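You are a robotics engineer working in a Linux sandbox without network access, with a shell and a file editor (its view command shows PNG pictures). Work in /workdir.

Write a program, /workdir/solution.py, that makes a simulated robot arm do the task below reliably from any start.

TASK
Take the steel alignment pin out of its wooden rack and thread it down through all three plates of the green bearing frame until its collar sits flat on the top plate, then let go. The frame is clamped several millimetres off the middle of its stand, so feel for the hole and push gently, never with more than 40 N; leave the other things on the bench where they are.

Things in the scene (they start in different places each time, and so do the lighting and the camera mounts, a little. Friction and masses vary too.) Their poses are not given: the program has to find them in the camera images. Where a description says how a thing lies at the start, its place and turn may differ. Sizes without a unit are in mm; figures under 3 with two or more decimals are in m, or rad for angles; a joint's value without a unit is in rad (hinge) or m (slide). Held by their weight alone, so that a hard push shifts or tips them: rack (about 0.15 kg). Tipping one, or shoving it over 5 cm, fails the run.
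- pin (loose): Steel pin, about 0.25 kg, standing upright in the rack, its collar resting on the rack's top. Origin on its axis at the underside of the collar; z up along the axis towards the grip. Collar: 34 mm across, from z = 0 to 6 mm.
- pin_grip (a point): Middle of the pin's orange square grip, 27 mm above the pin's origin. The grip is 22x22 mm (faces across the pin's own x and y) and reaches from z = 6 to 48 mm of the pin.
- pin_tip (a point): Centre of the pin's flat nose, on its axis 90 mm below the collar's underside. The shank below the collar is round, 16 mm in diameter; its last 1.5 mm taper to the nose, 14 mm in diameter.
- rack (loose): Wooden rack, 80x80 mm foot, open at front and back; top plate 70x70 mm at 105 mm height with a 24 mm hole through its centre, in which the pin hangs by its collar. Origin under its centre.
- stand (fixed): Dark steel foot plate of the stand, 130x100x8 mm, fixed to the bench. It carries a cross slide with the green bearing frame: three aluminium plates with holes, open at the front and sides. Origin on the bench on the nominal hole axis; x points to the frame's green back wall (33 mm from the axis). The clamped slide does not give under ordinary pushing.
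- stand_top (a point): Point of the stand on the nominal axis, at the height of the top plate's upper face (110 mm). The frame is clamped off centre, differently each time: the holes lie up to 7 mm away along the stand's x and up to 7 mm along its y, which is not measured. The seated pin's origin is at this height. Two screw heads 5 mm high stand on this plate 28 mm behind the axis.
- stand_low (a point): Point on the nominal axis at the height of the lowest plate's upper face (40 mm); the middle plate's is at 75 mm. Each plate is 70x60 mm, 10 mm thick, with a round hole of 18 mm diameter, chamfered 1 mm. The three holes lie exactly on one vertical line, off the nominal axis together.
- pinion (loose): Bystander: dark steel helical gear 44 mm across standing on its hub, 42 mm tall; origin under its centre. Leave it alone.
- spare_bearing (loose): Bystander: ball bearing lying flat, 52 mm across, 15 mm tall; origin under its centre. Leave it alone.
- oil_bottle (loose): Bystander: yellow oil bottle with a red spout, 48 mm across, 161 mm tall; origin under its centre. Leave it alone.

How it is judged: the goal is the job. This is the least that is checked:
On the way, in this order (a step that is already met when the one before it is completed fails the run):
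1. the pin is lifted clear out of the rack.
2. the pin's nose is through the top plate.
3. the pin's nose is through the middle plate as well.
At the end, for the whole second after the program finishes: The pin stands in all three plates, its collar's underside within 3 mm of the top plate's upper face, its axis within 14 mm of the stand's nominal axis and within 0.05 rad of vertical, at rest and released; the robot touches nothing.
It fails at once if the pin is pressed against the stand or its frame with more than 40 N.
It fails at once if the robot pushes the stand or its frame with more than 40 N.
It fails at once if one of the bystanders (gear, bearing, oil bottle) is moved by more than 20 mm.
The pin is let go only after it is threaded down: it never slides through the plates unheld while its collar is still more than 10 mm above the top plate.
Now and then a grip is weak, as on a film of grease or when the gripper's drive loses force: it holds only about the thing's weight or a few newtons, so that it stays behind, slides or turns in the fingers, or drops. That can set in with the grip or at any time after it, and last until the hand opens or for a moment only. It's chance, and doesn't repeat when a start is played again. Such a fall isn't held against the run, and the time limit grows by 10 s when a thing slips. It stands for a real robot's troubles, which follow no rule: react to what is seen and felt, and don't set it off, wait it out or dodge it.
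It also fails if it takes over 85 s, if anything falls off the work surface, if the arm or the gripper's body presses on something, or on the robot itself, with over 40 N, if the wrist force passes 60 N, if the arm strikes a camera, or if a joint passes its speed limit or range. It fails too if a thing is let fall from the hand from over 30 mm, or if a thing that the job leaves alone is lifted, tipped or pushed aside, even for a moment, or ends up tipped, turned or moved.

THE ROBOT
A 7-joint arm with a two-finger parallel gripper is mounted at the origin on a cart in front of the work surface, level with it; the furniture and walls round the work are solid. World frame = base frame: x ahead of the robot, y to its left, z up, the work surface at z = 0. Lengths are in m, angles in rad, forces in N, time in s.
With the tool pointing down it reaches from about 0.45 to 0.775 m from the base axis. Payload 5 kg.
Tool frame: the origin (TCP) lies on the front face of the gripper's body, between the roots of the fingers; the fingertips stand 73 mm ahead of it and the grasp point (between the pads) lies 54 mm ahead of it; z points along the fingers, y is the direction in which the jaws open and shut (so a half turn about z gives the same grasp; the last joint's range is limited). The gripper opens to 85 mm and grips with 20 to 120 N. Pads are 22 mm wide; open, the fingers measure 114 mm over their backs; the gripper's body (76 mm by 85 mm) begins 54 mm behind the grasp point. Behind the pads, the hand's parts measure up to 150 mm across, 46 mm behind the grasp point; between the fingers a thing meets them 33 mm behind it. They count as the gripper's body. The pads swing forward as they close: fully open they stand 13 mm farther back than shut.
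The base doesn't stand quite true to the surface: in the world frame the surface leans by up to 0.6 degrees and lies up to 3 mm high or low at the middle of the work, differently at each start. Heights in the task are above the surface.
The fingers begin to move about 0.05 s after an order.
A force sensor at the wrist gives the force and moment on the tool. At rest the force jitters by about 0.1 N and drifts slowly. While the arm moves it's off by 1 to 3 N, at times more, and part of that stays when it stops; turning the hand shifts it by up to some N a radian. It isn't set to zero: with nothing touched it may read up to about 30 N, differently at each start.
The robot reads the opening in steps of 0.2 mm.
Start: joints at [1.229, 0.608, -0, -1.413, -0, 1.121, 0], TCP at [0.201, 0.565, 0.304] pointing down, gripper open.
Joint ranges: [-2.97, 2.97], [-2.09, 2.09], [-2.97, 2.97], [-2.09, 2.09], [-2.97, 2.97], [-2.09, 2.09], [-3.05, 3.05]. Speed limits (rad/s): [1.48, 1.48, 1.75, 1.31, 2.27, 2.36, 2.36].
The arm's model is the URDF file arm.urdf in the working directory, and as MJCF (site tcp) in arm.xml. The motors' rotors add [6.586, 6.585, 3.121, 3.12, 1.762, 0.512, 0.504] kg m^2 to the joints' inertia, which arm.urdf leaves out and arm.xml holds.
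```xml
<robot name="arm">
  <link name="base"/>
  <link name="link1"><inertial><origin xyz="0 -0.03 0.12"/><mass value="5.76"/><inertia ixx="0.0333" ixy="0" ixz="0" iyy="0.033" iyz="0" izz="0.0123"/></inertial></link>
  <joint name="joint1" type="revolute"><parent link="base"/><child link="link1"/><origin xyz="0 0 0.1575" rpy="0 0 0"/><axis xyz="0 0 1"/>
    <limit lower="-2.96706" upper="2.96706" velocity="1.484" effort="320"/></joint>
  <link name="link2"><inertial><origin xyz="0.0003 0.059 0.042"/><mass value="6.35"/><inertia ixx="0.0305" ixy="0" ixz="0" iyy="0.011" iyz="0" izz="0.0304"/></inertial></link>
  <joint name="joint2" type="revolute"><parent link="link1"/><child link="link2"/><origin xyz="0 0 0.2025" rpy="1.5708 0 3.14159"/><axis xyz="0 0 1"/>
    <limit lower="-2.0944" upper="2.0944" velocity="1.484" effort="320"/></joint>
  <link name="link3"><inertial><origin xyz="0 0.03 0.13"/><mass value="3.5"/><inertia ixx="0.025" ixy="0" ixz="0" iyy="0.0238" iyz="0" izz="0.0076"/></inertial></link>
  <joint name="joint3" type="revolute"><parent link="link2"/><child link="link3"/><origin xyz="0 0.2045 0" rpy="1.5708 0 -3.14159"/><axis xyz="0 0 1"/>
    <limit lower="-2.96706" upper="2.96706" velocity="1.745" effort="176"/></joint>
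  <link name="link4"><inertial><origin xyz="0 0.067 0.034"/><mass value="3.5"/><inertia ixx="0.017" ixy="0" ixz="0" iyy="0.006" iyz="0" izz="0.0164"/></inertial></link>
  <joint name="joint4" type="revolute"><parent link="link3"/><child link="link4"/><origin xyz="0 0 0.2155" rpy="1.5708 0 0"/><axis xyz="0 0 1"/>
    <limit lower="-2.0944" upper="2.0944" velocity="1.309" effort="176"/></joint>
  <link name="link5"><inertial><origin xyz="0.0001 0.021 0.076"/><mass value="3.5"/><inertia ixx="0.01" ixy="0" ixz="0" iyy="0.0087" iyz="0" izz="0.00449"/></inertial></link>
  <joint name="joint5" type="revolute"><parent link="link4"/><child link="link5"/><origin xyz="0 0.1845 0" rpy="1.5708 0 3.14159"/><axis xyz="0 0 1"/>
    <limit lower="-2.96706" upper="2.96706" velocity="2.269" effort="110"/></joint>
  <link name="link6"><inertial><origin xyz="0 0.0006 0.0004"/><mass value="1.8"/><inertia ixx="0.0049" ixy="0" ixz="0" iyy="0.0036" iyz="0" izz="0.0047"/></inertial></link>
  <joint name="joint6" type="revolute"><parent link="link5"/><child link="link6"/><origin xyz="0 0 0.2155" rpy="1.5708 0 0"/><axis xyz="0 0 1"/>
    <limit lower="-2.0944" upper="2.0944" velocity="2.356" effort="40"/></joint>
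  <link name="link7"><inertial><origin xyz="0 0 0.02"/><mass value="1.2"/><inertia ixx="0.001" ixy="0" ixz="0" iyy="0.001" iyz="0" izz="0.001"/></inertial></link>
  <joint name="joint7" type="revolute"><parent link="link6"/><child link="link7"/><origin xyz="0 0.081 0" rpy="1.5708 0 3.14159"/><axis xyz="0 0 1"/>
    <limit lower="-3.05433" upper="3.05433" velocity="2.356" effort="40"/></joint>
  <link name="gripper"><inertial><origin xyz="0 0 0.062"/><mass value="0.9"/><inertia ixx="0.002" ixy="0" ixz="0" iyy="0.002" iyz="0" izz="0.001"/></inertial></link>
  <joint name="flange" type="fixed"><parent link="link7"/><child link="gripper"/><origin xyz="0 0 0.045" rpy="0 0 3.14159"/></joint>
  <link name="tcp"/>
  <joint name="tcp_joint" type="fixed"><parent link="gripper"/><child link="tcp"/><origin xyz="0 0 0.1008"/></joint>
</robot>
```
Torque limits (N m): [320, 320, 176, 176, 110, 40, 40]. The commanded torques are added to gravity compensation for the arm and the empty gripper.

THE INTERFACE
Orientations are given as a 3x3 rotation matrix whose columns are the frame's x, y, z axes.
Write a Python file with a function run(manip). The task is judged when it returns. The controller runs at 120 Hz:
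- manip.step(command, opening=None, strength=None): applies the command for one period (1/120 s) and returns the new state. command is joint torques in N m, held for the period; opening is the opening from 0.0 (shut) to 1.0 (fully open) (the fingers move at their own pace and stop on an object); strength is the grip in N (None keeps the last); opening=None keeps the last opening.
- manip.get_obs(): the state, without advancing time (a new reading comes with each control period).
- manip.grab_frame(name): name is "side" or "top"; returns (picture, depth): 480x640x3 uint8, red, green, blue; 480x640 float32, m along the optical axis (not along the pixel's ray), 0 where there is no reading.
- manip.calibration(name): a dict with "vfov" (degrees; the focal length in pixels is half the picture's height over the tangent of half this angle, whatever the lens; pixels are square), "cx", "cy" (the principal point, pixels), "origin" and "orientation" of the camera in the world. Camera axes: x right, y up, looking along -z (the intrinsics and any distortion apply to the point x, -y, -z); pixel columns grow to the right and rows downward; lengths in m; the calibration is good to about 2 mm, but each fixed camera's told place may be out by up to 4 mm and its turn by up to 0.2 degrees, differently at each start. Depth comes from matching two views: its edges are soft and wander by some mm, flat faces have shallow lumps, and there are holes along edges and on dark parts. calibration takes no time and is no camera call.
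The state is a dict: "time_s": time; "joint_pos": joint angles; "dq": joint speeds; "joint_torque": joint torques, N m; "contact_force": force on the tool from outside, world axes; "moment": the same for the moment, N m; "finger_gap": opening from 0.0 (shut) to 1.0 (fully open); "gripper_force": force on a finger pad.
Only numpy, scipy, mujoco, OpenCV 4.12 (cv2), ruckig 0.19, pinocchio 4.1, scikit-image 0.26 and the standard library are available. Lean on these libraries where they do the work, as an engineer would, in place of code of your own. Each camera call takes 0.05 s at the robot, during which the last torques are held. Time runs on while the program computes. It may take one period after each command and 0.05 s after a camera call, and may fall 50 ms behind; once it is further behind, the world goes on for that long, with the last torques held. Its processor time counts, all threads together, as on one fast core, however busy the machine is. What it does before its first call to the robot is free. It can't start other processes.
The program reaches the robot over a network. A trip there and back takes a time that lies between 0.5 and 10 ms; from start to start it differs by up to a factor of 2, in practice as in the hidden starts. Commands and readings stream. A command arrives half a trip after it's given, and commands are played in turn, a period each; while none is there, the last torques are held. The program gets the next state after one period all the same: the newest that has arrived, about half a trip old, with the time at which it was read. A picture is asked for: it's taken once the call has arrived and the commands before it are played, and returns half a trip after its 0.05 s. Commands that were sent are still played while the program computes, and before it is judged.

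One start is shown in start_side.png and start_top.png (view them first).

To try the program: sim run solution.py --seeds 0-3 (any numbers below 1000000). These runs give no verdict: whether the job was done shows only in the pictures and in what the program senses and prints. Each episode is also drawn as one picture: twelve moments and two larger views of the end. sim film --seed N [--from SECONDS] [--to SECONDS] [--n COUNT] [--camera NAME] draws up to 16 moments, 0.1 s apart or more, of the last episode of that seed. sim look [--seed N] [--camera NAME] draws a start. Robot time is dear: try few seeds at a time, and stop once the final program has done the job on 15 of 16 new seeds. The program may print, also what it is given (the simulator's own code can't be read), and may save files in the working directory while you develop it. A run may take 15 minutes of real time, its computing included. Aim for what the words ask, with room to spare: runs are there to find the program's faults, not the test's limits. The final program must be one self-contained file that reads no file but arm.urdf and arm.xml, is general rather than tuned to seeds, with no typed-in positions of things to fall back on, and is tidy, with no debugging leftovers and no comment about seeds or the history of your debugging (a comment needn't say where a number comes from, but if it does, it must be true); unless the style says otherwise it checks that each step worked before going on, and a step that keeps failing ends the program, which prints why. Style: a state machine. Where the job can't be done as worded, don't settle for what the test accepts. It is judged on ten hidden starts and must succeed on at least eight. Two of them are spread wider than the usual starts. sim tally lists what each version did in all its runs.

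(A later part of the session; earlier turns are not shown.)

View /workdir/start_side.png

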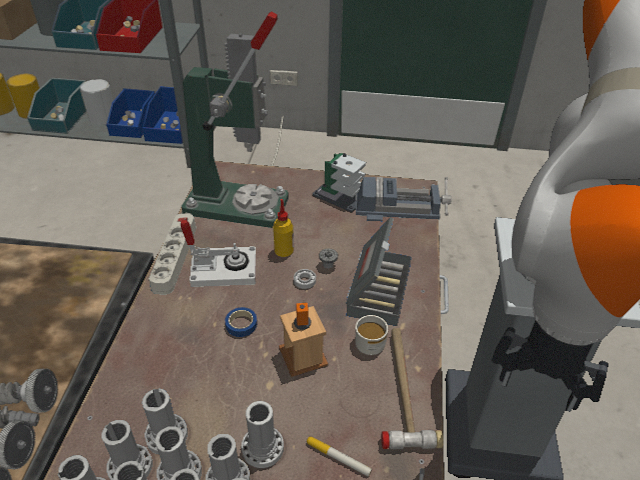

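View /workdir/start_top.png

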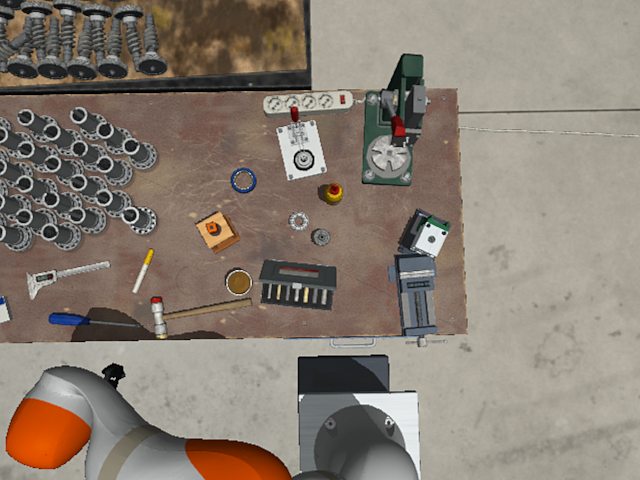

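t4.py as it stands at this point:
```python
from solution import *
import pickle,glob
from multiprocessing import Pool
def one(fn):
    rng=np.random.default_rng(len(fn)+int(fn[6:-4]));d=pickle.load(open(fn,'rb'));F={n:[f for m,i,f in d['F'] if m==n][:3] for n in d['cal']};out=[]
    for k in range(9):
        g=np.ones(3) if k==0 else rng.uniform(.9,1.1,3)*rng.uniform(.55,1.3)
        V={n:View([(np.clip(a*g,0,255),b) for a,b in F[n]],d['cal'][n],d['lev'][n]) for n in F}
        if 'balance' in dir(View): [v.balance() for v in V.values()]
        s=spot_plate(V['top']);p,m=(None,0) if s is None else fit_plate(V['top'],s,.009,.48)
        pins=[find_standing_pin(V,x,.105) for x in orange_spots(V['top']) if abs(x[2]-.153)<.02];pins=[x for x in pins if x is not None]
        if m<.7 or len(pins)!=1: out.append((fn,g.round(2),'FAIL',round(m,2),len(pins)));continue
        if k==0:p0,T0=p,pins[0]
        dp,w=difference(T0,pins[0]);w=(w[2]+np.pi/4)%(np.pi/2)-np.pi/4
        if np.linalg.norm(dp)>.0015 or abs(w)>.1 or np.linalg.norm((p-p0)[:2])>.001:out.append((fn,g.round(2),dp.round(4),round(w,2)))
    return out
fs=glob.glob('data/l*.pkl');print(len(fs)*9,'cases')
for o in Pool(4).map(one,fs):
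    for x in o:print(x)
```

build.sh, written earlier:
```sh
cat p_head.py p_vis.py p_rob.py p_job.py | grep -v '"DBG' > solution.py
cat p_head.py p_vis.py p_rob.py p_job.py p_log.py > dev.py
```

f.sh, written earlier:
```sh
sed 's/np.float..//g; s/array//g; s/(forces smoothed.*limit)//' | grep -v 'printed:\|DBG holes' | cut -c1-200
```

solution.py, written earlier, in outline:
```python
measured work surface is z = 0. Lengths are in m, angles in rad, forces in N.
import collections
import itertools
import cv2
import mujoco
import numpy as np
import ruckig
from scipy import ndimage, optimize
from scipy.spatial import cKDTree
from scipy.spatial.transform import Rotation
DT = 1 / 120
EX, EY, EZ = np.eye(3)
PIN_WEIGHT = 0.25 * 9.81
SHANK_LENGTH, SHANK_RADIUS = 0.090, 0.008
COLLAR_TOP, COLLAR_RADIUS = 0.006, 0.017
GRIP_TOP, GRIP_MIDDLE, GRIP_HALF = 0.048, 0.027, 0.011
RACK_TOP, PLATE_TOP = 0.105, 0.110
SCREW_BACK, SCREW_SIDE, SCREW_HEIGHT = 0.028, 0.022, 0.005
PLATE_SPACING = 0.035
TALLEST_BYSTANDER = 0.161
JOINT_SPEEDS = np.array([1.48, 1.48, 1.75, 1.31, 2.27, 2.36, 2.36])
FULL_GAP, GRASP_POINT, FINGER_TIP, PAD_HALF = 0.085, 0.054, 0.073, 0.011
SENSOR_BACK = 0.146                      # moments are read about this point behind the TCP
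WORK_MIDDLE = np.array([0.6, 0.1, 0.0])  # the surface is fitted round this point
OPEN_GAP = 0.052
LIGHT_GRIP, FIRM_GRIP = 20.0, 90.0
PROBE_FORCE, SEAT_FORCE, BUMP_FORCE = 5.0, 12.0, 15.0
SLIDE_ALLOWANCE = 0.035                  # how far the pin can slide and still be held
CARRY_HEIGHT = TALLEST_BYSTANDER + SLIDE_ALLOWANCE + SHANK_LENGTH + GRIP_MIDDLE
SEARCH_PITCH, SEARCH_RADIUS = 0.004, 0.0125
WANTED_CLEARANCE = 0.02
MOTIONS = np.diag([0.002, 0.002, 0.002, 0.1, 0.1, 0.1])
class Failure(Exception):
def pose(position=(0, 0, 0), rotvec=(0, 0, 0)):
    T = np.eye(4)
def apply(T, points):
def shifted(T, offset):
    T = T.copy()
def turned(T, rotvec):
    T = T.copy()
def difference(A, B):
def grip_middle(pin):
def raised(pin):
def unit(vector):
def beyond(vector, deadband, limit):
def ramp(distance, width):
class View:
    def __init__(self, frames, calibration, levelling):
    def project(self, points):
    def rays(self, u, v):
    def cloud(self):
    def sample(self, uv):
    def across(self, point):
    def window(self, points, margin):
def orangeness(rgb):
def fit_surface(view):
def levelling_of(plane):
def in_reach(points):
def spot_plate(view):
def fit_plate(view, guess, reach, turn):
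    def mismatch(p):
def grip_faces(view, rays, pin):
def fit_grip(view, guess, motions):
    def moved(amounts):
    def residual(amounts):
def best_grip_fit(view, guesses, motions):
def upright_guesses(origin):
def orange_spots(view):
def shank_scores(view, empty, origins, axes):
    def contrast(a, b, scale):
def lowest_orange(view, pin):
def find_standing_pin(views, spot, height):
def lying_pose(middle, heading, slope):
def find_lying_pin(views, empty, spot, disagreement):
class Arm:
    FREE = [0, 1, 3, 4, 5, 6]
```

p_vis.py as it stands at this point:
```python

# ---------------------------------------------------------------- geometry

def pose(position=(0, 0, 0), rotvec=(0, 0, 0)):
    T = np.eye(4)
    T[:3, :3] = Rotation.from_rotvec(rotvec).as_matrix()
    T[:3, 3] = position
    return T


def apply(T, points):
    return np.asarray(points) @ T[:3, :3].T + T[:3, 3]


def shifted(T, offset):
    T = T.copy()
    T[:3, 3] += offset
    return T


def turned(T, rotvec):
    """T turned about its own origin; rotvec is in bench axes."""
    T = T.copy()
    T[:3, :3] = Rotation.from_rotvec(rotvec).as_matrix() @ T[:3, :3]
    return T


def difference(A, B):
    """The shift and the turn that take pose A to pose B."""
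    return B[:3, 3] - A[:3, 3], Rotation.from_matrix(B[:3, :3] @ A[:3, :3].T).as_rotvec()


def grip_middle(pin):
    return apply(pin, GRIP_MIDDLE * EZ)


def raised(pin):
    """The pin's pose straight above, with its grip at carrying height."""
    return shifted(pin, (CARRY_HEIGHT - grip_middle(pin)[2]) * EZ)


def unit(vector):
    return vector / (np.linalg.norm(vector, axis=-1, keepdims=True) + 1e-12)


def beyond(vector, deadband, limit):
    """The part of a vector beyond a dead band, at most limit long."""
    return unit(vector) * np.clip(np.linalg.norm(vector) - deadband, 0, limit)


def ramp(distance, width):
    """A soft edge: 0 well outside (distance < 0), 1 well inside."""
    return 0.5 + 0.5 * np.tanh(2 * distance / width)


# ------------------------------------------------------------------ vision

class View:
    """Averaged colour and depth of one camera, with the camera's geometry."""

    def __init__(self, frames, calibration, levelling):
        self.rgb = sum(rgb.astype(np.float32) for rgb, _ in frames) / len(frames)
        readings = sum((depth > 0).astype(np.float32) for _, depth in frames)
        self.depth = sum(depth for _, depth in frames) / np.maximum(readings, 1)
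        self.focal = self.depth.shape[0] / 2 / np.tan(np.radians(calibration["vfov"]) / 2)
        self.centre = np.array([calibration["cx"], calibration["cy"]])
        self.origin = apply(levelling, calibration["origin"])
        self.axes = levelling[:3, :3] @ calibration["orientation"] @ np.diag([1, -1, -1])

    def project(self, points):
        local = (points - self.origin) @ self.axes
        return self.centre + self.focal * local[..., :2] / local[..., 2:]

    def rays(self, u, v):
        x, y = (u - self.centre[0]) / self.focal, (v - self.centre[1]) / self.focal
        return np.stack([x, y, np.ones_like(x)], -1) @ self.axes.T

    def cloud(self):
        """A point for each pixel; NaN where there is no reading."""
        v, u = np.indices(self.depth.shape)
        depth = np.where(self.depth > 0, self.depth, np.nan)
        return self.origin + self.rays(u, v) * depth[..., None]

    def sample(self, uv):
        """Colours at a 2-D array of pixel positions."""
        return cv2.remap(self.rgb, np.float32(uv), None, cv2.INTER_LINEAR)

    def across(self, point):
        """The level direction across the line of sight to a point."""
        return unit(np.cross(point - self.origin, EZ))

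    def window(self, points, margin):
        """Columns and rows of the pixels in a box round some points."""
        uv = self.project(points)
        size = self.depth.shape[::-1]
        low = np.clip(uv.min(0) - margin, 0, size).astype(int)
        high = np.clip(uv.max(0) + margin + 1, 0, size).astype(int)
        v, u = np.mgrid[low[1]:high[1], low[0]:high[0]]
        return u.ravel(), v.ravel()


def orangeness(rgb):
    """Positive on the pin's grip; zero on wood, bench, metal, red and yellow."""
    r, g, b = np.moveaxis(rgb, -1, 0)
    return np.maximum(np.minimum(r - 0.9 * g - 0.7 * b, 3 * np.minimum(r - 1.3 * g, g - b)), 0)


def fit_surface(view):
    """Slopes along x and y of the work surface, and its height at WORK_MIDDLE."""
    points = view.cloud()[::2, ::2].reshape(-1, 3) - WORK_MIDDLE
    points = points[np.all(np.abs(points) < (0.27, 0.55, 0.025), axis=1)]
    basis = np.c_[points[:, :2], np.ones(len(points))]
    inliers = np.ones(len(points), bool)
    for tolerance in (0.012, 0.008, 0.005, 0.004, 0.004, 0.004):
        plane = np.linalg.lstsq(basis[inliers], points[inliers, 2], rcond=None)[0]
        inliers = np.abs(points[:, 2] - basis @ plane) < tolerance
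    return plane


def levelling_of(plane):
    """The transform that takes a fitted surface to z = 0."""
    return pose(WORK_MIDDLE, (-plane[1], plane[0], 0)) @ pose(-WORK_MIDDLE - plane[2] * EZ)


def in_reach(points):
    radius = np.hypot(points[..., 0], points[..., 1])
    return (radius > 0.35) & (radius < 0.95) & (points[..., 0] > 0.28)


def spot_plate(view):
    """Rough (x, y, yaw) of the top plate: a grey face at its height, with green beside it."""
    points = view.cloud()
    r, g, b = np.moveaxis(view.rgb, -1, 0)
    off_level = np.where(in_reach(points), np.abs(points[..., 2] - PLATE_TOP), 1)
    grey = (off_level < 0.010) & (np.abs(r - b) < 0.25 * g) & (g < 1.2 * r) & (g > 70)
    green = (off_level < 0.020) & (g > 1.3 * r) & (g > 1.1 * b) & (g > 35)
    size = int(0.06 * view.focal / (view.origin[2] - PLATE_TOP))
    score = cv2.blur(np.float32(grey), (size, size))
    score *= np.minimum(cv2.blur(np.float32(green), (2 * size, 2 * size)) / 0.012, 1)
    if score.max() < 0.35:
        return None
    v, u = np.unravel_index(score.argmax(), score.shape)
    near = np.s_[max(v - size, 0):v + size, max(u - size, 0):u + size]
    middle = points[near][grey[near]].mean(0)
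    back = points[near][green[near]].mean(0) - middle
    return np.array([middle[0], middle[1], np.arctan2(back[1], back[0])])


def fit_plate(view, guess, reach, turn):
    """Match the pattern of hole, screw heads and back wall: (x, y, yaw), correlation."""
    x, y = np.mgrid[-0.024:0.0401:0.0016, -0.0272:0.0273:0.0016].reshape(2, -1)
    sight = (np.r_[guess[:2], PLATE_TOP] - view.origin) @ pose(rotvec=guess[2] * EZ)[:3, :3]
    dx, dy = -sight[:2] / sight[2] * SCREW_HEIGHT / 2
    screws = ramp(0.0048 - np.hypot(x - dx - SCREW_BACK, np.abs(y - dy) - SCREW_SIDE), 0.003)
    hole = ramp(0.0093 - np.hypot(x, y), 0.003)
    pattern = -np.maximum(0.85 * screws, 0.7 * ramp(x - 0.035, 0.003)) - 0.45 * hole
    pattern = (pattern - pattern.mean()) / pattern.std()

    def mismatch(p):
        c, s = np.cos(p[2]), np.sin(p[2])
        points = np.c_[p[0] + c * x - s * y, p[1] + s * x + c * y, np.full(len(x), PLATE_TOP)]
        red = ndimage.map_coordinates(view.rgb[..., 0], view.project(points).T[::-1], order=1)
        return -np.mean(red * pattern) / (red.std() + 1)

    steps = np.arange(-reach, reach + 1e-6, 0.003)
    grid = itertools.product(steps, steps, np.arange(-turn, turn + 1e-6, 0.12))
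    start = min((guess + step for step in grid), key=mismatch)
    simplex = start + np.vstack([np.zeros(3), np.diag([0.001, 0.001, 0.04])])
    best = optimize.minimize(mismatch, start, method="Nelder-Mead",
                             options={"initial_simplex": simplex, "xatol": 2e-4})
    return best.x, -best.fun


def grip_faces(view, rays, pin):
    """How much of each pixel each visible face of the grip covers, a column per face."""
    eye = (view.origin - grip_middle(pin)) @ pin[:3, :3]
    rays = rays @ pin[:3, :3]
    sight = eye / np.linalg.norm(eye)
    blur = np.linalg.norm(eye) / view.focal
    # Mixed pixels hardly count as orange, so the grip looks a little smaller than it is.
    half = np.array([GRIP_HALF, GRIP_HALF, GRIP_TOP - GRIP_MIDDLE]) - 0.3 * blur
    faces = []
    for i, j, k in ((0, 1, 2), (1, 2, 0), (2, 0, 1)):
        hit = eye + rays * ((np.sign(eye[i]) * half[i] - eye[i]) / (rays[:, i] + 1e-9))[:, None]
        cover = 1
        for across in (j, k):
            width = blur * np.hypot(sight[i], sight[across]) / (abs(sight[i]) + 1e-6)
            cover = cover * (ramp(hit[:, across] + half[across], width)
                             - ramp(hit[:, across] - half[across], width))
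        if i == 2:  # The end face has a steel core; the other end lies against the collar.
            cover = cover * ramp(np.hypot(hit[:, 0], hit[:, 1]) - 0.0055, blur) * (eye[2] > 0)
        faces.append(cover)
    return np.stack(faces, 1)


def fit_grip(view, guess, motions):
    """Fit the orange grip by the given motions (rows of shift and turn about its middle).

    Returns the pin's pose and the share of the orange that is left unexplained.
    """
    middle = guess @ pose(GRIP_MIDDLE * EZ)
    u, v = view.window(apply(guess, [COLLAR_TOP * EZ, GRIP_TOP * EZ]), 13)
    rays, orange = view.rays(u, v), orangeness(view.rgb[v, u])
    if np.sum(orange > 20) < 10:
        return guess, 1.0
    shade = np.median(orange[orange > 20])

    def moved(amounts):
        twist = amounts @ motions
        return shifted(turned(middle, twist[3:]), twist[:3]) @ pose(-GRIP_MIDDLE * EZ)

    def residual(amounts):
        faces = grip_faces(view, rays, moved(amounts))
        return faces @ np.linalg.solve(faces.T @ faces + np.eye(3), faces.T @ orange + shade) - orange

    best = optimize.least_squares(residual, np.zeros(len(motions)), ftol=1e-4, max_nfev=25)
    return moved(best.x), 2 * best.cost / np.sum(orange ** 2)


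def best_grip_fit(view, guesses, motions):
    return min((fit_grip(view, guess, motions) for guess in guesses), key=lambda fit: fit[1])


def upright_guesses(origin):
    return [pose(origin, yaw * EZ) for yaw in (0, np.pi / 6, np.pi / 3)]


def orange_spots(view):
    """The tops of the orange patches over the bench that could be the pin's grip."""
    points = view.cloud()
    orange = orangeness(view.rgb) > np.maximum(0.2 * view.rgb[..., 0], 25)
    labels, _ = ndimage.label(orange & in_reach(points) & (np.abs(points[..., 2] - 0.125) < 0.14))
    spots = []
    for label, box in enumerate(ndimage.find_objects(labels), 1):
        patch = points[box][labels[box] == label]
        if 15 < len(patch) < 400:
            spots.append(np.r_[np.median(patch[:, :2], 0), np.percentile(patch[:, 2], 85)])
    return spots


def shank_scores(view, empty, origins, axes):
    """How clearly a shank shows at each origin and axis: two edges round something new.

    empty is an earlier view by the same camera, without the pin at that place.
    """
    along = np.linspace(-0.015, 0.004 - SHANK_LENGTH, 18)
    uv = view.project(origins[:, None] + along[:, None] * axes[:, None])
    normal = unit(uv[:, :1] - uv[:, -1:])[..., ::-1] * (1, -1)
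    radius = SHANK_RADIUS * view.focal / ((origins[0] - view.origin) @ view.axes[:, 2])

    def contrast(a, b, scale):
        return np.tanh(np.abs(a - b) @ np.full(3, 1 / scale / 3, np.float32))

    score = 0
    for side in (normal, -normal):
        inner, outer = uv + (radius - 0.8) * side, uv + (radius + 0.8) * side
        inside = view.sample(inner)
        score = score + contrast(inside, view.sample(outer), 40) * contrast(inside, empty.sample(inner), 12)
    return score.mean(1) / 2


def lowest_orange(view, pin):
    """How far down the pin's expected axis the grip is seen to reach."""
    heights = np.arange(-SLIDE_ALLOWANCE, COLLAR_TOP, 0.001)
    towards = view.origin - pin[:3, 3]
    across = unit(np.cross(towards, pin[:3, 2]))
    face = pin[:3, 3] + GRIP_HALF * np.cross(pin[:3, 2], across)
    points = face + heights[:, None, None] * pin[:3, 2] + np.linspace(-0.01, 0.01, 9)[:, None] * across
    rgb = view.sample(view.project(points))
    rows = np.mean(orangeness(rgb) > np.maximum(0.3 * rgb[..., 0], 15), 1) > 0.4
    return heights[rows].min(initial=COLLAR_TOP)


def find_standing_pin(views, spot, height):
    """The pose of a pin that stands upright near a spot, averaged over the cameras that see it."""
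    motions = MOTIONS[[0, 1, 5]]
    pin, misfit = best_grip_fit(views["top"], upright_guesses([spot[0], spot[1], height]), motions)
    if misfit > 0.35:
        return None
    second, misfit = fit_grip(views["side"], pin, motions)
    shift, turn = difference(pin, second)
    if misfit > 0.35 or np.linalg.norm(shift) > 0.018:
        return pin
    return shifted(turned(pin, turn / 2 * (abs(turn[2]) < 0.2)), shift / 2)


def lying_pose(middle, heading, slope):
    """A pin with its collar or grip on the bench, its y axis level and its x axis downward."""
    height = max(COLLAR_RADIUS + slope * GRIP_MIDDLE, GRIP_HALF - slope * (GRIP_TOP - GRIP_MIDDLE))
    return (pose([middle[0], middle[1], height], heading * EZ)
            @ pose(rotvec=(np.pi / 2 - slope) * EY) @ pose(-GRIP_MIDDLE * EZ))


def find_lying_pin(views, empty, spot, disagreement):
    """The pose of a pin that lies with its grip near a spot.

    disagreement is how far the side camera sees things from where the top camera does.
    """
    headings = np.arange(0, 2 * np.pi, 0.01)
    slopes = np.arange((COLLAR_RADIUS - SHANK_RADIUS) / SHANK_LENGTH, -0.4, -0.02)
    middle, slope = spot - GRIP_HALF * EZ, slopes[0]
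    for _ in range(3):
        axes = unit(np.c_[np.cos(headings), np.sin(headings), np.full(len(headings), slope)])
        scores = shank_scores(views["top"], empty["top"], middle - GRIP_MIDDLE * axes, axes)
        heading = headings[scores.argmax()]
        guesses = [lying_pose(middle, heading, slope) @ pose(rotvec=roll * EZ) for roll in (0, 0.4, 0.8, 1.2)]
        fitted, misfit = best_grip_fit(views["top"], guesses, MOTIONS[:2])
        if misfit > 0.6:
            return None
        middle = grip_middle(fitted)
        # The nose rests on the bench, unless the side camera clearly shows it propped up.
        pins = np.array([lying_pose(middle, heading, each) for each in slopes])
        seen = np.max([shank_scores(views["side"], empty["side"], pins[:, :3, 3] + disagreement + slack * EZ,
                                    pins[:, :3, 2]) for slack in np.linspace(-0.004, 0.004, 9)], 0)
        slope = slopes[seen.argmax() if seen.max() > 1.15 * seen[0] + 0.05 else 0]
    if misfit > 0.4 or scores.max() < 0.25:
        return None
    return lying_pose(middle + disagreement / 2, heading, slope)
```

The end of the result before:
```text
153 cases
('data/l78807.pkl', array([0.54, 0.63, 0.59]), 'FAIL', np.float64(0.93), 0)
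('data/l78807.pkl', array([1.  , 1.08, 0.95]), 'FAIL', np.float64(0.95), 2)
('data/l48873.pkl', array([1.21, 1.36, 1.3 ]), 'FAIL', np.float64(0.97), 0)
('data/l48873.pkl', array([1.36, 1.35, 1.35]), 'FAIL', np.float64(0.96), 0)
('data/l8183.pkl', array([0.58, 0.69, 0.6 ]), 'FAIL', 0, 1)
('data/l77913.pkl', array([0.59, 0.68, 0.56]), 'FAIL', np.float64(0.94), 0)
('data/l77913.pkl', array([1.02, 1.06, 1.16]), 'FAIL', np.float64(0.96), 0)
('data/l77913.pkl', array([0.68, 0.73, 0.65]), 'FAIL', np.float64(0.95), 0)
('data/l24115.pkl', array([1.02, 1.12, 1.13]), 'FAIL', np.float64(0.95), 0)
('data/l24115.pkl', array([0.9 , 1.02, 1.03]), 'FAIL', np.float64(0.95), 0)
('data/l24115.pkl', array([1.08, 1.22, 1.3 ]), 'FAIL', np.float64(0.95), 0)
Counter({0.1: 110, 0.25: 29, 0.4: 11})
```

```bash
cd /workdir; cat > t6.py <<'E'
from solution import *
import pickle,glob
np.set_printoptions(precision=2,suppress=True,linewidth=170)
for fn in glob.glob('data/l*.pkl'):
    d=pickle.load(open(fn,'rb'));V={n:View([f for m,i,f in d['F'] if m==n][:3],d['cal'][n],d['lev'][n]) for n in d['cal']};t=V['top']
    T=[find_standing_pin(V,x,.105) for x in orange_spots(t) if abs(x[2]-.153)<.02][0];A,e=fit_grip(t,T,MOTIONS[[0,1,5]]);e2=fit_grip(V['side'],T,MOTIONS[[0,1,5]])[1]
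    S=lambda P:np.median(t.sample(t.project(np.array(P))[None])[0],0)
    o=S(apply(A,[(a*.007,b*.007,.048) for a in(1,-1) for b in(1,-1)]));w=S(apply(A,[(.026*np.cos(a),.026*np.sin(a),0) for a in range(12)]))
    m=t.rgb[::4,::4].mean((0,1));m2=V['side'].rgb[::4,::4].mean((0,1))
    print(fn[6:11],o.round(),m.round(),m2.round(),o[1:]/o[0],(o/m)[1:]/(o/m)[0],(w/m)[1:]/(w/m)[0],round(e,2),round(e2,2))
E
python3 t6.py
```

```text
84042 [218. 133.  19.] [131. 118. 109.] [117. 105.  97.] [0.61 0.09] [0.68 0.11] [0.93 0.62] 0.06 0.04
78807 [191. 130.  31.] [116. 104.  96.] [110. 101.  96.] [0.68 0.16] [0.76 0.19] [0.95 0.67] 0.05 0.04
48873 [223. 152.  40.] [137. 123. 112.] [123. 113. 105.] [0.68 0.18] [0.76 0.22] [0.84 0.57] 0.14 0.04
94204 [229. 133.  15.] [135. 124. 113.] [108.  99.  91.] [0.58 0.07] [0.64 0.08] [0.87 0.56] 0.02 0.04
71599 [252. 136.  27.] [133. 120. 111.] [107.  98.  90.] [0.54 0.11] [0.6  0.13] [0.88 0.62] 0.04 0.04
5591. [252. 139.  25.] [138. 125. 113.] [113. 105.  97.] [0.55 0.1 ] [0.61 0.12] [0.84 0.6 ] 0.03 0.03
33015 [221. 135.  21.] [136. 125. 115.] [108.  99.  91.] [0.61 0.09] [0.66 0.11] [0.91 0.63] 0.05 0.06
8183. [247. 126.  25.] [132. 122. 111.] [119. 111. 104.] [0.51 0.1 ] [0.55 0.12] [0.85 0.57] 0.03 0.03
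77913 [210. 146.  45.] [136. 123. 112.] [105.  97.  89.] [0.69 0.22] [0.77 0.26] [0.97 0.69] 0.14 0.05
35161 [233. 138.  19.] [136. 123. 112.] [117. 108. 100.] [0.59 0.08] [0.65 0.1 ] [0.86 0.59] 0.04 0.05
11051 [245. 119.  12.] [145. 130. 117.] [110. 100.  91.] [0.49 0.05] [0.54 0.06] [0.88 0.59] 0.02 0.03
41890 [227.  96.   2.] [134. 121. 110.] [121. 112. 103.] [0.43 0.01] [0.47 0.01] [0.83 0.57] 0.02 0.03
72147 [203. 119.  15.] [116. 104.  95.] [123. 114. 105.] [0.59 0.07] [0.65 0.09] [0.85 0.55] 0.05 0.04
43238 [245. 124.  11.] [138. 125. 111.] [124. 116. 107.] [0.51 0.05] [0.56 0.06] [0.85 0.57] 0.03 0.04
24115 [219. 146.  22.] [137. 125. 115.] [123. 112. 101.] [0.66 0.1 ] [0.73 0.12] [0.97 0.63] 0.09 0.04
11844 [243. 119.  27.] [144. 128. 116.] [122. 111. 100.] [0.49 0.11] [0.55 0.14] [0.86 0.59] 0.02 0.05
52125 [240. 114.   7.] [134. 120. 103.] [122. 110.  98.] [0.47 0.03] [0.53 0.04] [0.86 0.56] 0.03 0.03
```

```bash
cd /workdir; python3 - <<'E'
s=open('p_vis.py').read()
def rep(a,b):
    global s
    assert a in s,a
    s=s.replace(a,b)
rep("np.minimum(r - 0.9 * g - 0.7 * b, 3 * np.minimum(r - 1.3 * g, g - b))","np.minimum(r - 0.65 * g - 1.15 * b, 3.5 * np.minimum(r - 1.17 * g, g - b))")
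rep("(g > 70)","(g > 50)");rep("(g < 1.2 * r)","(g < 1.28 * r)");rep("(g > 35)","(g > 25)")
rep('''    if misfit > 0.35:
        return None
    second''','''    angles = np.linspace(0, 2 * np.pi, 24, endpoint=False)
    ring = np.r_[pin[:2, 3], RACK_TOP] + 0.028 * np.c_[np.cos(angles), np.sin(angles), 0 * angles]
    if misfit > 0.35 or np.mean(views["top"].on_surface(ring)) < 0.4:  # rack or plate must lie below
        return None
    second''')
rep('''    def across(''','''    def on_surface(self, points):
        """Which of some points lie on what the camera sees."""
        seen = ndimage.map_coordinates(self.depth, self.project(points).T[::-1], order=0)
        return np.abs(seen - (points - self.origin) @ self.axes[:, 2]) < 0.015

    def across(''')
open('p_vis.py','w').write(s)
E
sh build.sh; export OMP_NUM_THREADS=1; python3 t4.py; cat > t7.py <<'E'
from solution import *
import pickle,glob
np.set_printoptions(precision=2,suppress=True,linewidth=170)
a=np.linspace(0,6.28,24)
for fn in glob.glob('data/l*.pkl'):
    d=pickle.load(open(fn,'rb'));V={n:View([f for m,i,f in d['F'] if m==n][:3],d['cal'][n],d['lev'][n]) for n in d['cal']};t=V['top'];o=[]
    for x in orange_spots(t):
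        if x[2]>.09:
            T,e=best_grip_fit(t,upright_guesses([*x[:2],.105]),MOTIONS[[0,1,5]]);S,e2=fit_grip(V['side'],T,MOTIONS[[0,1,5]])
            o.append(np.array([x[2]*1e3,e,e2,difference(T,S)[1][2],t.on_surface(T[:3,3]+.028*np.c_[np.cos(a),np.sin(a),0*a]).mean()]))
    print(fn,*o)
E
python3 t7.py; python3 t3.py 41890 35161 8183 11051 | grep -v '^  '
```

```text
153 cases
data/l84042.pkl [149.08   0.06   0.06  -0.05   0.92] [103.7    0.69   0.47   0.69   0.08]
data/l78807.pkl [103.45   0.75   0.37  -0.06   0.  ] [152.78   0.06   0.13  -0.07   1.  ]
data/l48873.pkl [98.17  0.76  0.91  0.43  0.04] [148.81   0.14   0.04   0.08   1.  ]
data/l94204.pkl [99.68  0.73  0.3   0.36  0.08] [149.48   0.02   0.06   0.02   0.96]
data/l71599.pkl [103.22   0.7    0.36   0.46   0.12] [150.17   0.04   0.04  -0.01   1.  ]
data/l5591.pkl [103.57   0.67   0.31   0.6    0.12] [151.43   0.02   0.05   0.04   1.  ]
data/l33015.pkl [100.31   0.7    0.43   0.57   0.17] [150.63   0.05   0.07  -0.05   0.92]
data/l8183.pkl [98.09  0.7   0.35  0.04  0.04] [151.54   0.02   0.04   0.06   0.92]
data/l77913.pkl [94.33  0.69  0.31  0.35  0.  ] [110.33   0.84   0.44  -0.03   0.17] [149.26   0.09   0.05   0.08   0.96]
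data/l35161.pkl [100.05   0.68   0.35   0.41   0.12] [149.64   0.04   0.06   0.06   1.  ]
data/l11051.pkl [98.73  0.66  0.19  1.76  0.08] [151.41   0.02   0.1    0.02   1.  ]
data/l41890.pkl [98.6   0.74  1.    0.1   0.08] [147.73   0.02   0.07   0.04   0.92]
data/l72147.pkl [104.77   0.7    0.62   0.72   0.17] [151.86   0.06   0.06  -0.04   0.96]
data/l43238.pkl [98.58  0.63  0.55  1.23  0.08] [150.37   0.03   0.05   0.01   0.96]
data/l24115.pkl [100.66   0.69   0.43   0.28   0.08] [148.64   0.05   0.05  -0.01   0.88]
data/l11844.pkl [102.55   0.62   0.51   0.63   0.12] [148.82   0.02   0.06   0.04   1.  ]
data/l52125.pkl [103.27   0.63   0.32  -0.2    0.17] [149.12   0.03   0.04   0.08   1.  ] [92.96  0.72  1.    0.    0.29]
41890 [ 0.556 -0.087  0.11 ] [0.528 0.032 0.017] [-0.981 -0.177 -0.08 ]
DBG plan -0.006 None
ticks 14
35161 [ 0.537 -0.096  0.11 ] [0.585 0.011 0.017] [-0.012 -0.995  0.1  ]
DBG plan 0.00872380861615546 (np.float64(1.45), array([-0.027,  0.501,  0.   , -1.394,  0.017,  1.239,  1.55 ]), array([-0.722,  0.659,  0.   , -1.949,  1.52 ,  1.462, -2.613]))
ticks 80
8183 [ 0.571 -0.165  0.11 ] [0.585 0.039 0.017] [-0.969 -0.225  0.1  ]
DBG plan -0.006 None
ticks 14
11051 [ 0.615 -0.105  0.11 ] [ 0.689 -0.038  0.029] [ 0.146 -0.917 -0.371]
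DBG plan -0.006 None
ticks 14
```

```bash
cd /workdir; sed -i 's/Positive on the pin.s grip; zero on wood, bench, metal, red and yellow./High on the pin'"'"'s grip; zero or low on wood, bench, metal, red and yellow./' p_vis.py; sh build.sh
(cat dev.py; cat <<'E'
_sight=Job.sight;_pull=Job.pull_up
def sight(s):
    if not hasattr(s,'x'):
        s.x=1;s.grasp=pose(.03*EZ,-.15*EY)@pose(-.03*EZ)@s.grasp;s.move_pin(raised(s.seat),.1)
    return _sight(s)
def pull(s,h,*a):
    _pull(s,h,*a)
    if h==.003 and not hasattr(s,'y'): s.y=1;s.robot.zero[2]-=2.5
Job.sight=sight;Job.pull_up=pull
E
) > inj.py; sim run inj.py --seeds 10 | sh f.sh
(cat dev.py p_inj.py; echo "STATE,DELAY,LENGTH,OPEN='carry',0.3,0.045,25") > inj.py; sim run inj.py --seeds 17 | sh f.sh
```

```text
seed 10: ran (37.51 s, 0.46 s of it while the program computed)
  peaks : {'wrist_N': 10.96, 'joint_speed': 0.45}
      0.0 s  survey
      0.7 s  find_pin
    DBG spot [0.6047 0.1614 0.1488] (([0.6051, 0.162 , 0.105 ]), ([0., 0., 1.]))
    DBG plan 0.02 ((0.2500000000000002), ([ 0.3065,  0.4781,  0.    , -1.4503, -0.1303,  1.0018,  0.5545]), ([-0.2192,  0.5006,  0.    , -1.4214,  0.0698,  0.9854, -0.2501]))
      1.8 s  approach
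      6.6 s  grip
    DBG grip 0.020731440281030442 [-0.9187 -1.055   3.533 ] 87.7075731754303
      7.9 s  lift
    DBG lift 0.006 0.0 [-0.3284 -0.0671 -2.5955] 87.93229222297668
     10.0 s  carry
     11.7 s  sight
    DBG sight 0.13377242 -0.012 ((0.438635), (0.1500000000000008), (-0.0009000000000000032)) 0.0003509735338577958
     12.8 s  the pin has turned by 0.15 rad between the fingers
     13.6 s  sight
    DBG sight 0.5386319 -0.0012000000000000031 ((0.5386319), (6.730727086790012e-16), (-0.0012000000000000031)) 0.0003509735338577958
     13.9 s  probe
    DBG touch [ 0. -0.  0.] [ 0.     -0.      0.0905] [-0.3897 -0.4462  5.0261]
     17.4 s  the pin stays behind on the plate
     17.4 s  regrip
     17.9 s  withdraw
     19.6 s  sight
    DBG sight 0.378808 0.0005999999999999964 ((0.3810446), (-0.009999999999999343), (-0.0003000000000000034)) 0.0003509735338577958
     20.0 s  probe
    DBG touch [ 0. -0.  0.] [-0.     -0.      0.0935] [-0.4695 -0.0896  5.2025]
    DBG touch [-0.0006  0.004   0.    ] [-0.0006  0.004   0.0936] [-0.7508  0.0643  4.9332]
     26.5 s  thread
    DBG seat [-0.0005 -0.0038  0.0037] [-0.0009  0.      1.    ] [ 0.8154  0.0905 12.9646] [ 0.0193 -0.262   0.0034]
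     33.3 s  release
     35.5 s  inspect
    DBG inspect [-0.0004 -0.0001  0.0014] 0.07318674714266608
     35.7 s  done: the pin is seated and released
    key 11844
seed 10 drawn, picture: /workdir/pics/film_28_10.png
1 run
seed 17: ran (26.01 s, 0.38 s of it while the program computed)
  peaks : {'wrist_N': 11.26, 'joint_speed': 0.45}
      0.0 s  survey
      0.7 s  find_pin
    DBG spot [0.5834 0.2549 0.1461] (([0.5836, 0.2531, 0.105 ]), ([0., 0., 1.]))
    DBG plan 0.02 ((0.24999999999999975), ([ 0.4152,  0.4707,  0.    , -1.4615, -0.0251,  0.9569,  0.1202]), ([-0.0911,  0.4137,  0.    , -1.5513,  0.0371,  0.9272, -0.1087]))
      1.6 s  approach
      6.2 s  grip
    DBG grip 0.020731440281030442 [-0.7963 -0.5968  3.324 ] 87.82456755638123
      7.5 s  lift
    DBG lift 0.006 0.0 [ 0.1733 -0.0616 -2.6533] 87.92495012283325
      9.6 s  carry
     11.3 s  sight
    DBG sight 0.81402963 0.00029999999999999645 ((0.8154656), (0.005000000000000688), (0.0008999999999999963)) 0.00045941949639778765
     11.6 s  probe
     15.7 s  thread
    DBG seat [-0.0001 -0.      0.0208] [0. 0. 1.] [ 0.9902 -0.0482 12.2058] [-0.1558  0.0503  0.0169]
    DBG collar 0.11277462380481593
     21.8 s  release
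     24.1 s  inspect
    DBG inspect [-0.0012 -0.0002  0.0009] 0.031239983923970222
     24.3 s  done: the pin is seated and released
    key 65519
seed 17 drawn, picture: /workdir/pics/film_29_17.png
1 run
```

```bash
cd /workdir; grep -n -i 'dbg\|seed\|pickle\|open(' solution.py; awk 'length>118' solution.py; sed -n 1,55p solution.py; sim run solution.py --seeds 100-107 > a.log; cat a.log | sh f.sh | grep -v ' s  \(survey\|find_pin\|approach\|grip\|lift\|carry\|sight\|probe\|thread\|release\|inspect\)$'
```

```text
"""Take the alignment pin out of its rack and thread it through the bearing frame.

Poses are 4x4 matrices in the bench frame: the world frame, levelled so that the
measured work surface is z = 0. Lengths are in m, angles in rad, forces in N.
"""
import collections
import itertools

import cv2
import mujoco
import numpy as np
import ruckig
from scipy import ndimage, optimize
from scipy.spatial import cKDTree
from scipy.spatial.transform import Rotation

DT = 1 / 120
EX, EY, EZ = np.eye(3)

# The parts.
PIN_WEIGHT = 0.25 * 9.81
SHANK_LENGTH, SHANK_RADIUS = 0.090, 0.008
COLLAR_TOP, COLLAR_RADIUS = 0.006, 0.017
GRIP_TOP, GRIP_MIDDLE, GRIP_HALF = 0.048, 0.027, 0.011
RACK_TOP, PLATE_TOP = 0.105, 0.110
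SCREW_BACK, SCREW_SIDE, SCREW_HEIGHT = 0.028, 0.022, 0.005
PLATE_SPACING = 0.035
TALLEST_BYSTANDER = 0.161

# The robot.
JOINT_SPEEDS = np.array([1.48, 1.48, 1.75, 1.31, 2.27, 2.36, 2.36])
FULL_GAP, GRASP_POINT, FINGER_TIP, PAD_HALF = 0.085, 0.054, 0.073, 0.011
SENSOR_BACK = 0.146                      # moments are read about this point behind the TCP
WORK_MIDDLE = np.array([0.6, 0.1, 0.0])  # the surface is fitted round this point

# The way of working.
OPEN_GAP = 0.052
LIGHT_GRIP, FIRM_GRIP = 20.0, 90.0
PROBE_FORCE, SEAT_FORCE, BUMP_FORCE = 5.0, 12.0, 15.0
SLIDE_ALLOWANCE = 0.035                  # how far the pin can slide and still be held
CARRY_HEIGHT = TALLEST_BYSTANDER + SLIDE_ALLOWANCE + SHANK_LENGTH + GRIP_MIDDLE
SEARCH_PITCH, SEARCH_RADIUS = 0.004, 0.0125
WANTED_CLEARANCE = 0.02

# Unit motions for fitting a pose: three shifts, then three turns.
MOTIONS = np.diag([0.002, 0.002, 0.002, 0.1, 0.1, 0.1])


class Failure(Exception):
    """The job cannot be carried on."""


# ---------------------------------------------------------------- geometry

def pose(position=(0, 0, 0), rotvec=(0, 0, 0)):
seed 100: ran (29.1 s, 0.2 s of it while the program computed)
  peaks : {'wrist_N': 11.01, 'joint_speed': 0.45}
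     27.5 s  done: the pin is seated and released
seed 101: stopped at 85.00 s: out of time (85.0 s, 0.22 s of it while the program computed)
  peaks : {'wrist_N': 10.44, 'joint_speed': 0.45}
     68.8 s  the hole was not found
     68.8 s  withdraw
seed 102: ran (26.79 s, 0.21 s of it while the program computed)
  peaks : {'wrist_N': 11.96, 'joint_speed': 0.45}
     25.2 s  done: the pin is seated and released
seed 103: ran (36.89 s, 0.19 s of it while the program computed)
  peaks : {'wrist_N': 11.56, 'joint_speed': 0.45}
     35.3 s  done: the pin is seated and released
seed 104: ran (28.82 s, 0.2 s of it while the program computed)
  peaks : {'wrist_N': 11.19, 'joint_speed': 0.45}
     27.2 s  done: the pin is seated and released
seed 105: ran (25.92 s, 0.23 s of it while the program computed)
  peaks : {'wrist_N': 11.37, 'joint_speed': 0.45}
     24.3 s  done: the pin is seated and released
seed 106: ran (28.12 s, 0.23 s of it while the program computed)
  peaks : {'wrist_N': 10.8, 'joint_speed': 0.45}
     26.5 s  done: the pin is seated and released
seed 107: ran (30.57 s, 0.22 s of it while the program computed)
  peaks : {'wrist_N': 10.97, 'joint_speed': 0.45}
      7.0 s  the grip is weak
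      7.0 s  put_back
      9.1 s  the grip is weak
      9.1 s  put_back
     29.0 s  done: the pin is seated and released
seed 100 drawn, picture: /workdir/pics/film_37_100.png
seed 101 drawn, picture: /workdir/pics/film_37_101.png
seed 102 drawn, picture: /workdir/pics/film_37_102.png
seed 103 drawn, picture: /workdir/pics/film_37_103.png
seed 104 drawn, picture: /workdir/pics/film_37_104.png
seed 105 drawn, picture: /workdir/pics/film_37_105.png
seed 106 drawn, picture: /workdir/pics/film_37_106.png
seed 107 drawn, picture: /workdir/pics/film_37_107.png
8 run
```

```bash
cd /workdir; grep -A16 'seed 10[13]:' a.log | cut -c1-80; sim run dev.py --seeds 101,103 | sh f.sh
```

View /workdir/pics/film_37_101.png

```text
seed 101: stopped at 85.00 s: out of time (85.0 s, 0.22 s of it while the progra
  peaks (forces smoothed over 0.04 s; joint_speed as a share of its limit): {'wr
  printed:
      0.0 s  survey
      0.7 s  find_pin
      1.7 s  approach
      6.0 s  grip
      7.3 s  lift
      9.4 s  carry
     11.6 s  sight
     12.0 s  probe
     68.8 s  the hole was not found
     68.8 s  withdraw
     70.6 s  sight
     70.9 s  probe
     74.7 s  thread
     82.6 s  release
--
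seed 103: ran (36.89 s, 0.19 s of it while the program computed)
  peaks (forces smoothed over 0.04 s; joint_speed as a share of its limit): {'wr
  printed:
      0.0 s  survey
      0.7 s  find_pin
      0.9 s  approach
      5.7 s  grip
      7.0 s  lift
      9.1 s  carry
     10.7 s  sight
     11.0 s  probe
     25.7 s  thread
     32.8 s  release
     35.1 s  inspect
     35.3 s  done: the pin is seated and released
seed 104: ran (28.82 s, 0.2 s of it while the program computed)
  peaks (forces smoothed over 0.04 s; joint_speed as a share of its limit): {'wr
seed 101: stopped at 95.01 s: out of time (95.01 s, 0.34 s of it while the program computed)
  peaks : {'wrist_N': 10.88, 'joint_speed': 0.45}
      0.0 s  survey
      0.7 s  find_pin
    DBG spot [0.5683 0.3961 0.1481] (([0.5701, 0.3968, 0.105 ]), ([0., 0., 1.]))
    DBG plan 0.02 ((0.2500000000000002), ([ 0.6549,  0.6152,  0.    , -1.2477, -0.1203,  1.0426,  0.4334]), ([-0.2105,  0.4679,  0.    , -1.4715,  0.0616,  0.9457, -0.2407]))
      1.8 s  approach
      6.0 s  grip
    DBG grip 0.02088969555035129 [-1.0303  0.0941  3.3831] 77.57416605949402
      7.3 s  lift
      7.9 s  the pin has slipped out of the fingers
      7.9 s  retreat
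     10.8 s  look_again
     11.6 s  find_pin
    DBG spot [0.5678 0.3949 0.1504] (([0.57  , 0.3955, 0.105 ]), ([0., 0., 1.]))
    DBG plan 0.02 ((0.24999999999999975), ([ 0.6555,  0.6144,  0.    , -1.2489, -0.1258,  1.0444,  0.4568]), ([-0.2105,  0.4679,  0.    , -1.4715,  0.0616,  0.9457, -0.2407]))
     12.6 s  approach
     16.8 s  grip
    DBG grip 0.020731440281030442 [-1.4526  0.1094  3.3988] 87.83903002738953
     18.1 s  lift
    DBG lift 0.006 0.0 [-0.396  -0.1253 -3.1792] 87.94829964637756
     20.2 s  carry
     22.5 s  sight
    DBG sight 0.60076255 0.0014999999999999961 ((0.6125378), (0.055000000000000715), (0.005999999999999995)) -0.00010354455765326727
     22.8 s  probe
    DBG touch [ 0. -0.  0.] [-0.0002 -0.      0.0875] [-1.1565 -0.307   4.9718]
    DBG touch [-0.0005  0.004   0.    ] [-0.0005  0.004   0.0893] [-0.3813  0.1153  4.9877]
    DBG touch [ 0.0005 -0.004   0.    ] [ 0.0005 -0.004   0.0893] [-0.599   0.2107  5.2578]
    DBG touch [-0.0037  0.0015  0.    ] [-0.0037  0.0015  0.0892] [-0.1051 -0.0369  5.0613]
    DBG touch [ 0.0037 -0.0015  0.    ] [ 0.0037 -0.0015  0.0893] [-0.3048  0.3986  5.2987]
    DBG touch [ 0.0032  0.0024 -0.    ] [0.0032 0.0024 0.0893] [-0.682   0.3709  5.226 ]
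    DBG touch [-0.0032 -0.0024  0.    ] [-0.0032 -0.0024  0.0891] [-0.2409 -0.2168  4.6345]
    DBG touch [-0.001   0.0079  0.    ] [-0.001   0.0079  0.0893] [-0.3603  0.2708  5.1408]
    DBG touch [ 0.001  -0.0079  0.    ] [ 0.001  -0.0079  0.0894] [-0.2657  0.2856  4.9595]
    DBG touch [-0.0042  0.0055  0.    ] [-0.0042  0.0055  0.0894] [-0.5554  0.0809  5.1815]
    DBG touch [ 0.0027  0.0064 -0.    ] [0.0027 0.0064 0.0893] [-0.3624 -0.1142  5.0245]
    DBG touch [-0.0027 -0.0064  0.    ] [-0.0027 -0.0064  0.0893] [-0.6709  0.2022  5.378 ]
    DBG touch [ 0.0042 -0.0055  0.    ] [ 0.0042 -0.0055  0.0893] [-0.4774  0.5005  5.0078]
    DBG touch [-0.0015  0.0119  0.    ] [-0.0015  0.0119  0.0894] [-0.2218  0.165   5.0201]
    DBG touch [ 0.0015 -0.0119  0.    ] [ 0.0015 -0.0119  0.0894] [-0.5993  0.5106  4.9437]
    DBG touch [-0.0047  0.0095  0.    ] [-0.0047  0.0095  0.0894] [-0.3757  0.2015  4.8087]
    DBG touch [ 0.0047 -0.0095  0.    ] [ 0.0047 -0.0095  0.0893] [-0.3981 -0.1595  5.1218]
    DBG touch [ 0.0022  0.0104 -0.    ] [0.0021 0.0104 0.0893] [-0.1893  0.0742  5.1848]
    DBG touch [-0.0022 -0.0104  0.    ] [-0.0022 -0.0104  0.0893] [-0.3957 -0.2002  4.9822]
    DBG touch [-0.0069 -0.0009  0.    ] [-0.0069 -0.0009  0.0893] [-0.7009  0.2375  5.3311]
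    DBG touch [0.0069 0.0009 0.    ] [0.0068 0.0009 0.0893] [-0.6735  0.1095  5.2718]
    DBG touch [-0.0074  0.0031  0.    ] [-0.0074  0.0031  0.0894] [-0.4492  0.2687  5.1987]
    DBG touch [ 0.0074 -0.0031  0.    ] [ 0.0074 -0.0031  0.0893] [-0.3462  0.1594  5.1637]
    DBG touch [ 0.0064  0.0049 -0.    ] [0.0064 0.0049 0.0893] [-0.3731  0.4061  5.116 ]
    DBG touch [-0.0064 -0.0049  0.    ] [-0.0064 -0.0049  0.0894] [-0.3465 -0.1431  5.3008]
    DBG touch [ 0.0058  0.0088 -0.    ] [0.0058 0.0088 0.0893] [-0.1495  0.3807  4.9013]
    DBG touch [-0.0058 -0.0088  0.    ] [-0.0058 -0.0088  0.0893] [-0.3491  0.3616  5.075 ]
    DBG touch [-0.0079  0.007   0.    ] [-0.0079  0.007   0.0894] [-0.5912  0.1976  5.1611]
    DBG touch [ 0.0079 -0.007   0.    ] [ 0.0079 -0.007   0.0893] [-0.4971  0.3414  5.1959]
    DBG touch [-0.0106  0.0007  0.    ] [-0.0106  0.0006  0.0894] [-0.382   0.2331  5.085 ]
    DBG touch [-0.0101 -0.0033  0.    ] [-0.0101 -0.0033  0.0894] [-0.2249  0.0287  5.2544]
    DBG touch [ 0.0101  0.0033 -0.    ] [0.01   0.0033 0.0893] [-0.5921  0.0602  5.1544]
    DBG touch [ 0.0106 -0.0007  0.    ] [ 0.0106 -0.0006  0.0894] [-0.2197  0.3012  5.0848]
    DBG touch [-0.0111  0.0046  0.    ] [-0.0111  0.0046  0.0894] [-0.7334  0.0753  4.9554]
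    DBG touch [ 0.0111 -0.0046  0.    ] [ 0.0111 -0.0046  0.0893] [-0.05    0.0882  4.7362]
    DBG touch [ 0.0095  0.0073 -0.    ] [0.0095 0.0073 0.0893] [-0.2415  0.2206  5.1883]
    DBG touch [-0.0095 -0.0073  0.    ] [-0.0095 -0.0073  0.0894] [-0.4125 -0.3763  4.4186]
     79.7 s  the hole was not found
     79.7 s  withdraw
     81.4 s  sight
    DBG sight 0.47449774 -0.0006000000000000033 ((0.48507753), (-0.024999999999999346), (-0.0030000000000000027)) -0.00010354455765326727
     81.8 s  probe
     85.6 s  thread
    DBG seat [-0.0006 -0.0001 -0.0003] [-0.0001  0.      1.    ] [ 1.0004 -0.1036 12.0604] [ 0.0059  0.0012 -0.014 ]
     93.4 s  release
seed 103: ran (38.15 s, 0.39 s of it while the program computed)
  peaks : {'wrist_N': 9.52, 'joint_speed': 0.45}
      0.0 s  survey
      0.7 s  find_pin
    DBG spot [0.6354 0.1791 0.1483] (([0.6363, 0.1774, 0.105 ]), ([0., 0., 1.]))
    DBG plan 0.02 ((0.09999999999999945), ([ 0.2798,  0.6216,  0.    , -1.2178, -0.0226,  1.2   ,  0.2393]), ([-0.1594,  0.3947,  0.    , -1.5702,  0.0224,  1.0743, -0.169 ]))
      0.9 s  approach
      5.7 s  grip
    DBG grip 0.02088969555035129 [-0.5231 -1.6059  4.2804] 87.65212297439575
      7.0 s  lift
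    DBG lift 0.006 0.0 [ 0.1205 -0.3127 -2.1167] 46.03359818458557
      9.1 s  carry
     10.7 s  sight
    DBG sight 0.772702 0.0011999999999999962 ((0.77586985), (-0.009999999999999329), (0.00029999999999999645)) -0.0014598311824563079
     11.1 s  probe
    DBG touch [ 0. -0.  0.] [0.     0.     0.0901] [-0.3246  0.0484  5.0564]
    DBG touch [-0.0003  0.004   0.    ] [-0.0003  0.004   0.09  ] [-0.6208  0.0749  5.3   ]
    DBG touch [ 0.0003 -0.004   0.    ] [ 0.0003 -0.004   0.0898] [-0.5382 -0.124   5.0236]
    DBG touch [-0.0036  0.0017  0.    ] [-0.0036  0.0017  0.0897] [-0.1573 -0.004   5.0456]
    DBG touch [ 0.0036 -0.0017  0.    ] [ 0.0036 -0.0017  0.0896] [-0.3259  0.0847  5.1281]
    DBG touch [ 0.0033  0.0023 -0.    ] [0.0033 0.0023 0.0896] [-0.4701  0.3414  4.8459]
    DBG touch [-0.0033 -0.0023  0.    ] [-0.0033 -0.0023  0.0894] [-0.2997  0.0146  4.8855]
    DBG touch [-0.0007  0.008   0.    ] [-0.0007  0.008   0.0893] [-0.3797  0.3085  4.8891]
     25.9 s  thread
    DBG seat [ 0.0004 -0.008  -0.0065] [0. 0. 1.] [-1.0095  0.1369 12.1046] [-0.1106  0.0149  0.0007]
     33.9 s  release
     36.1 s  inspect
    DBG inspect [-0.0006 -0.      0.0015] 0.09259918371430552
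     36.4 s  done: the pin is seated and released
    key 13407
seed 101 drawn, picture: /workdir/pics/film_39_101.png
seed 103 drawn, picture: /workdir/pics/film_39_103.png
2 run
```

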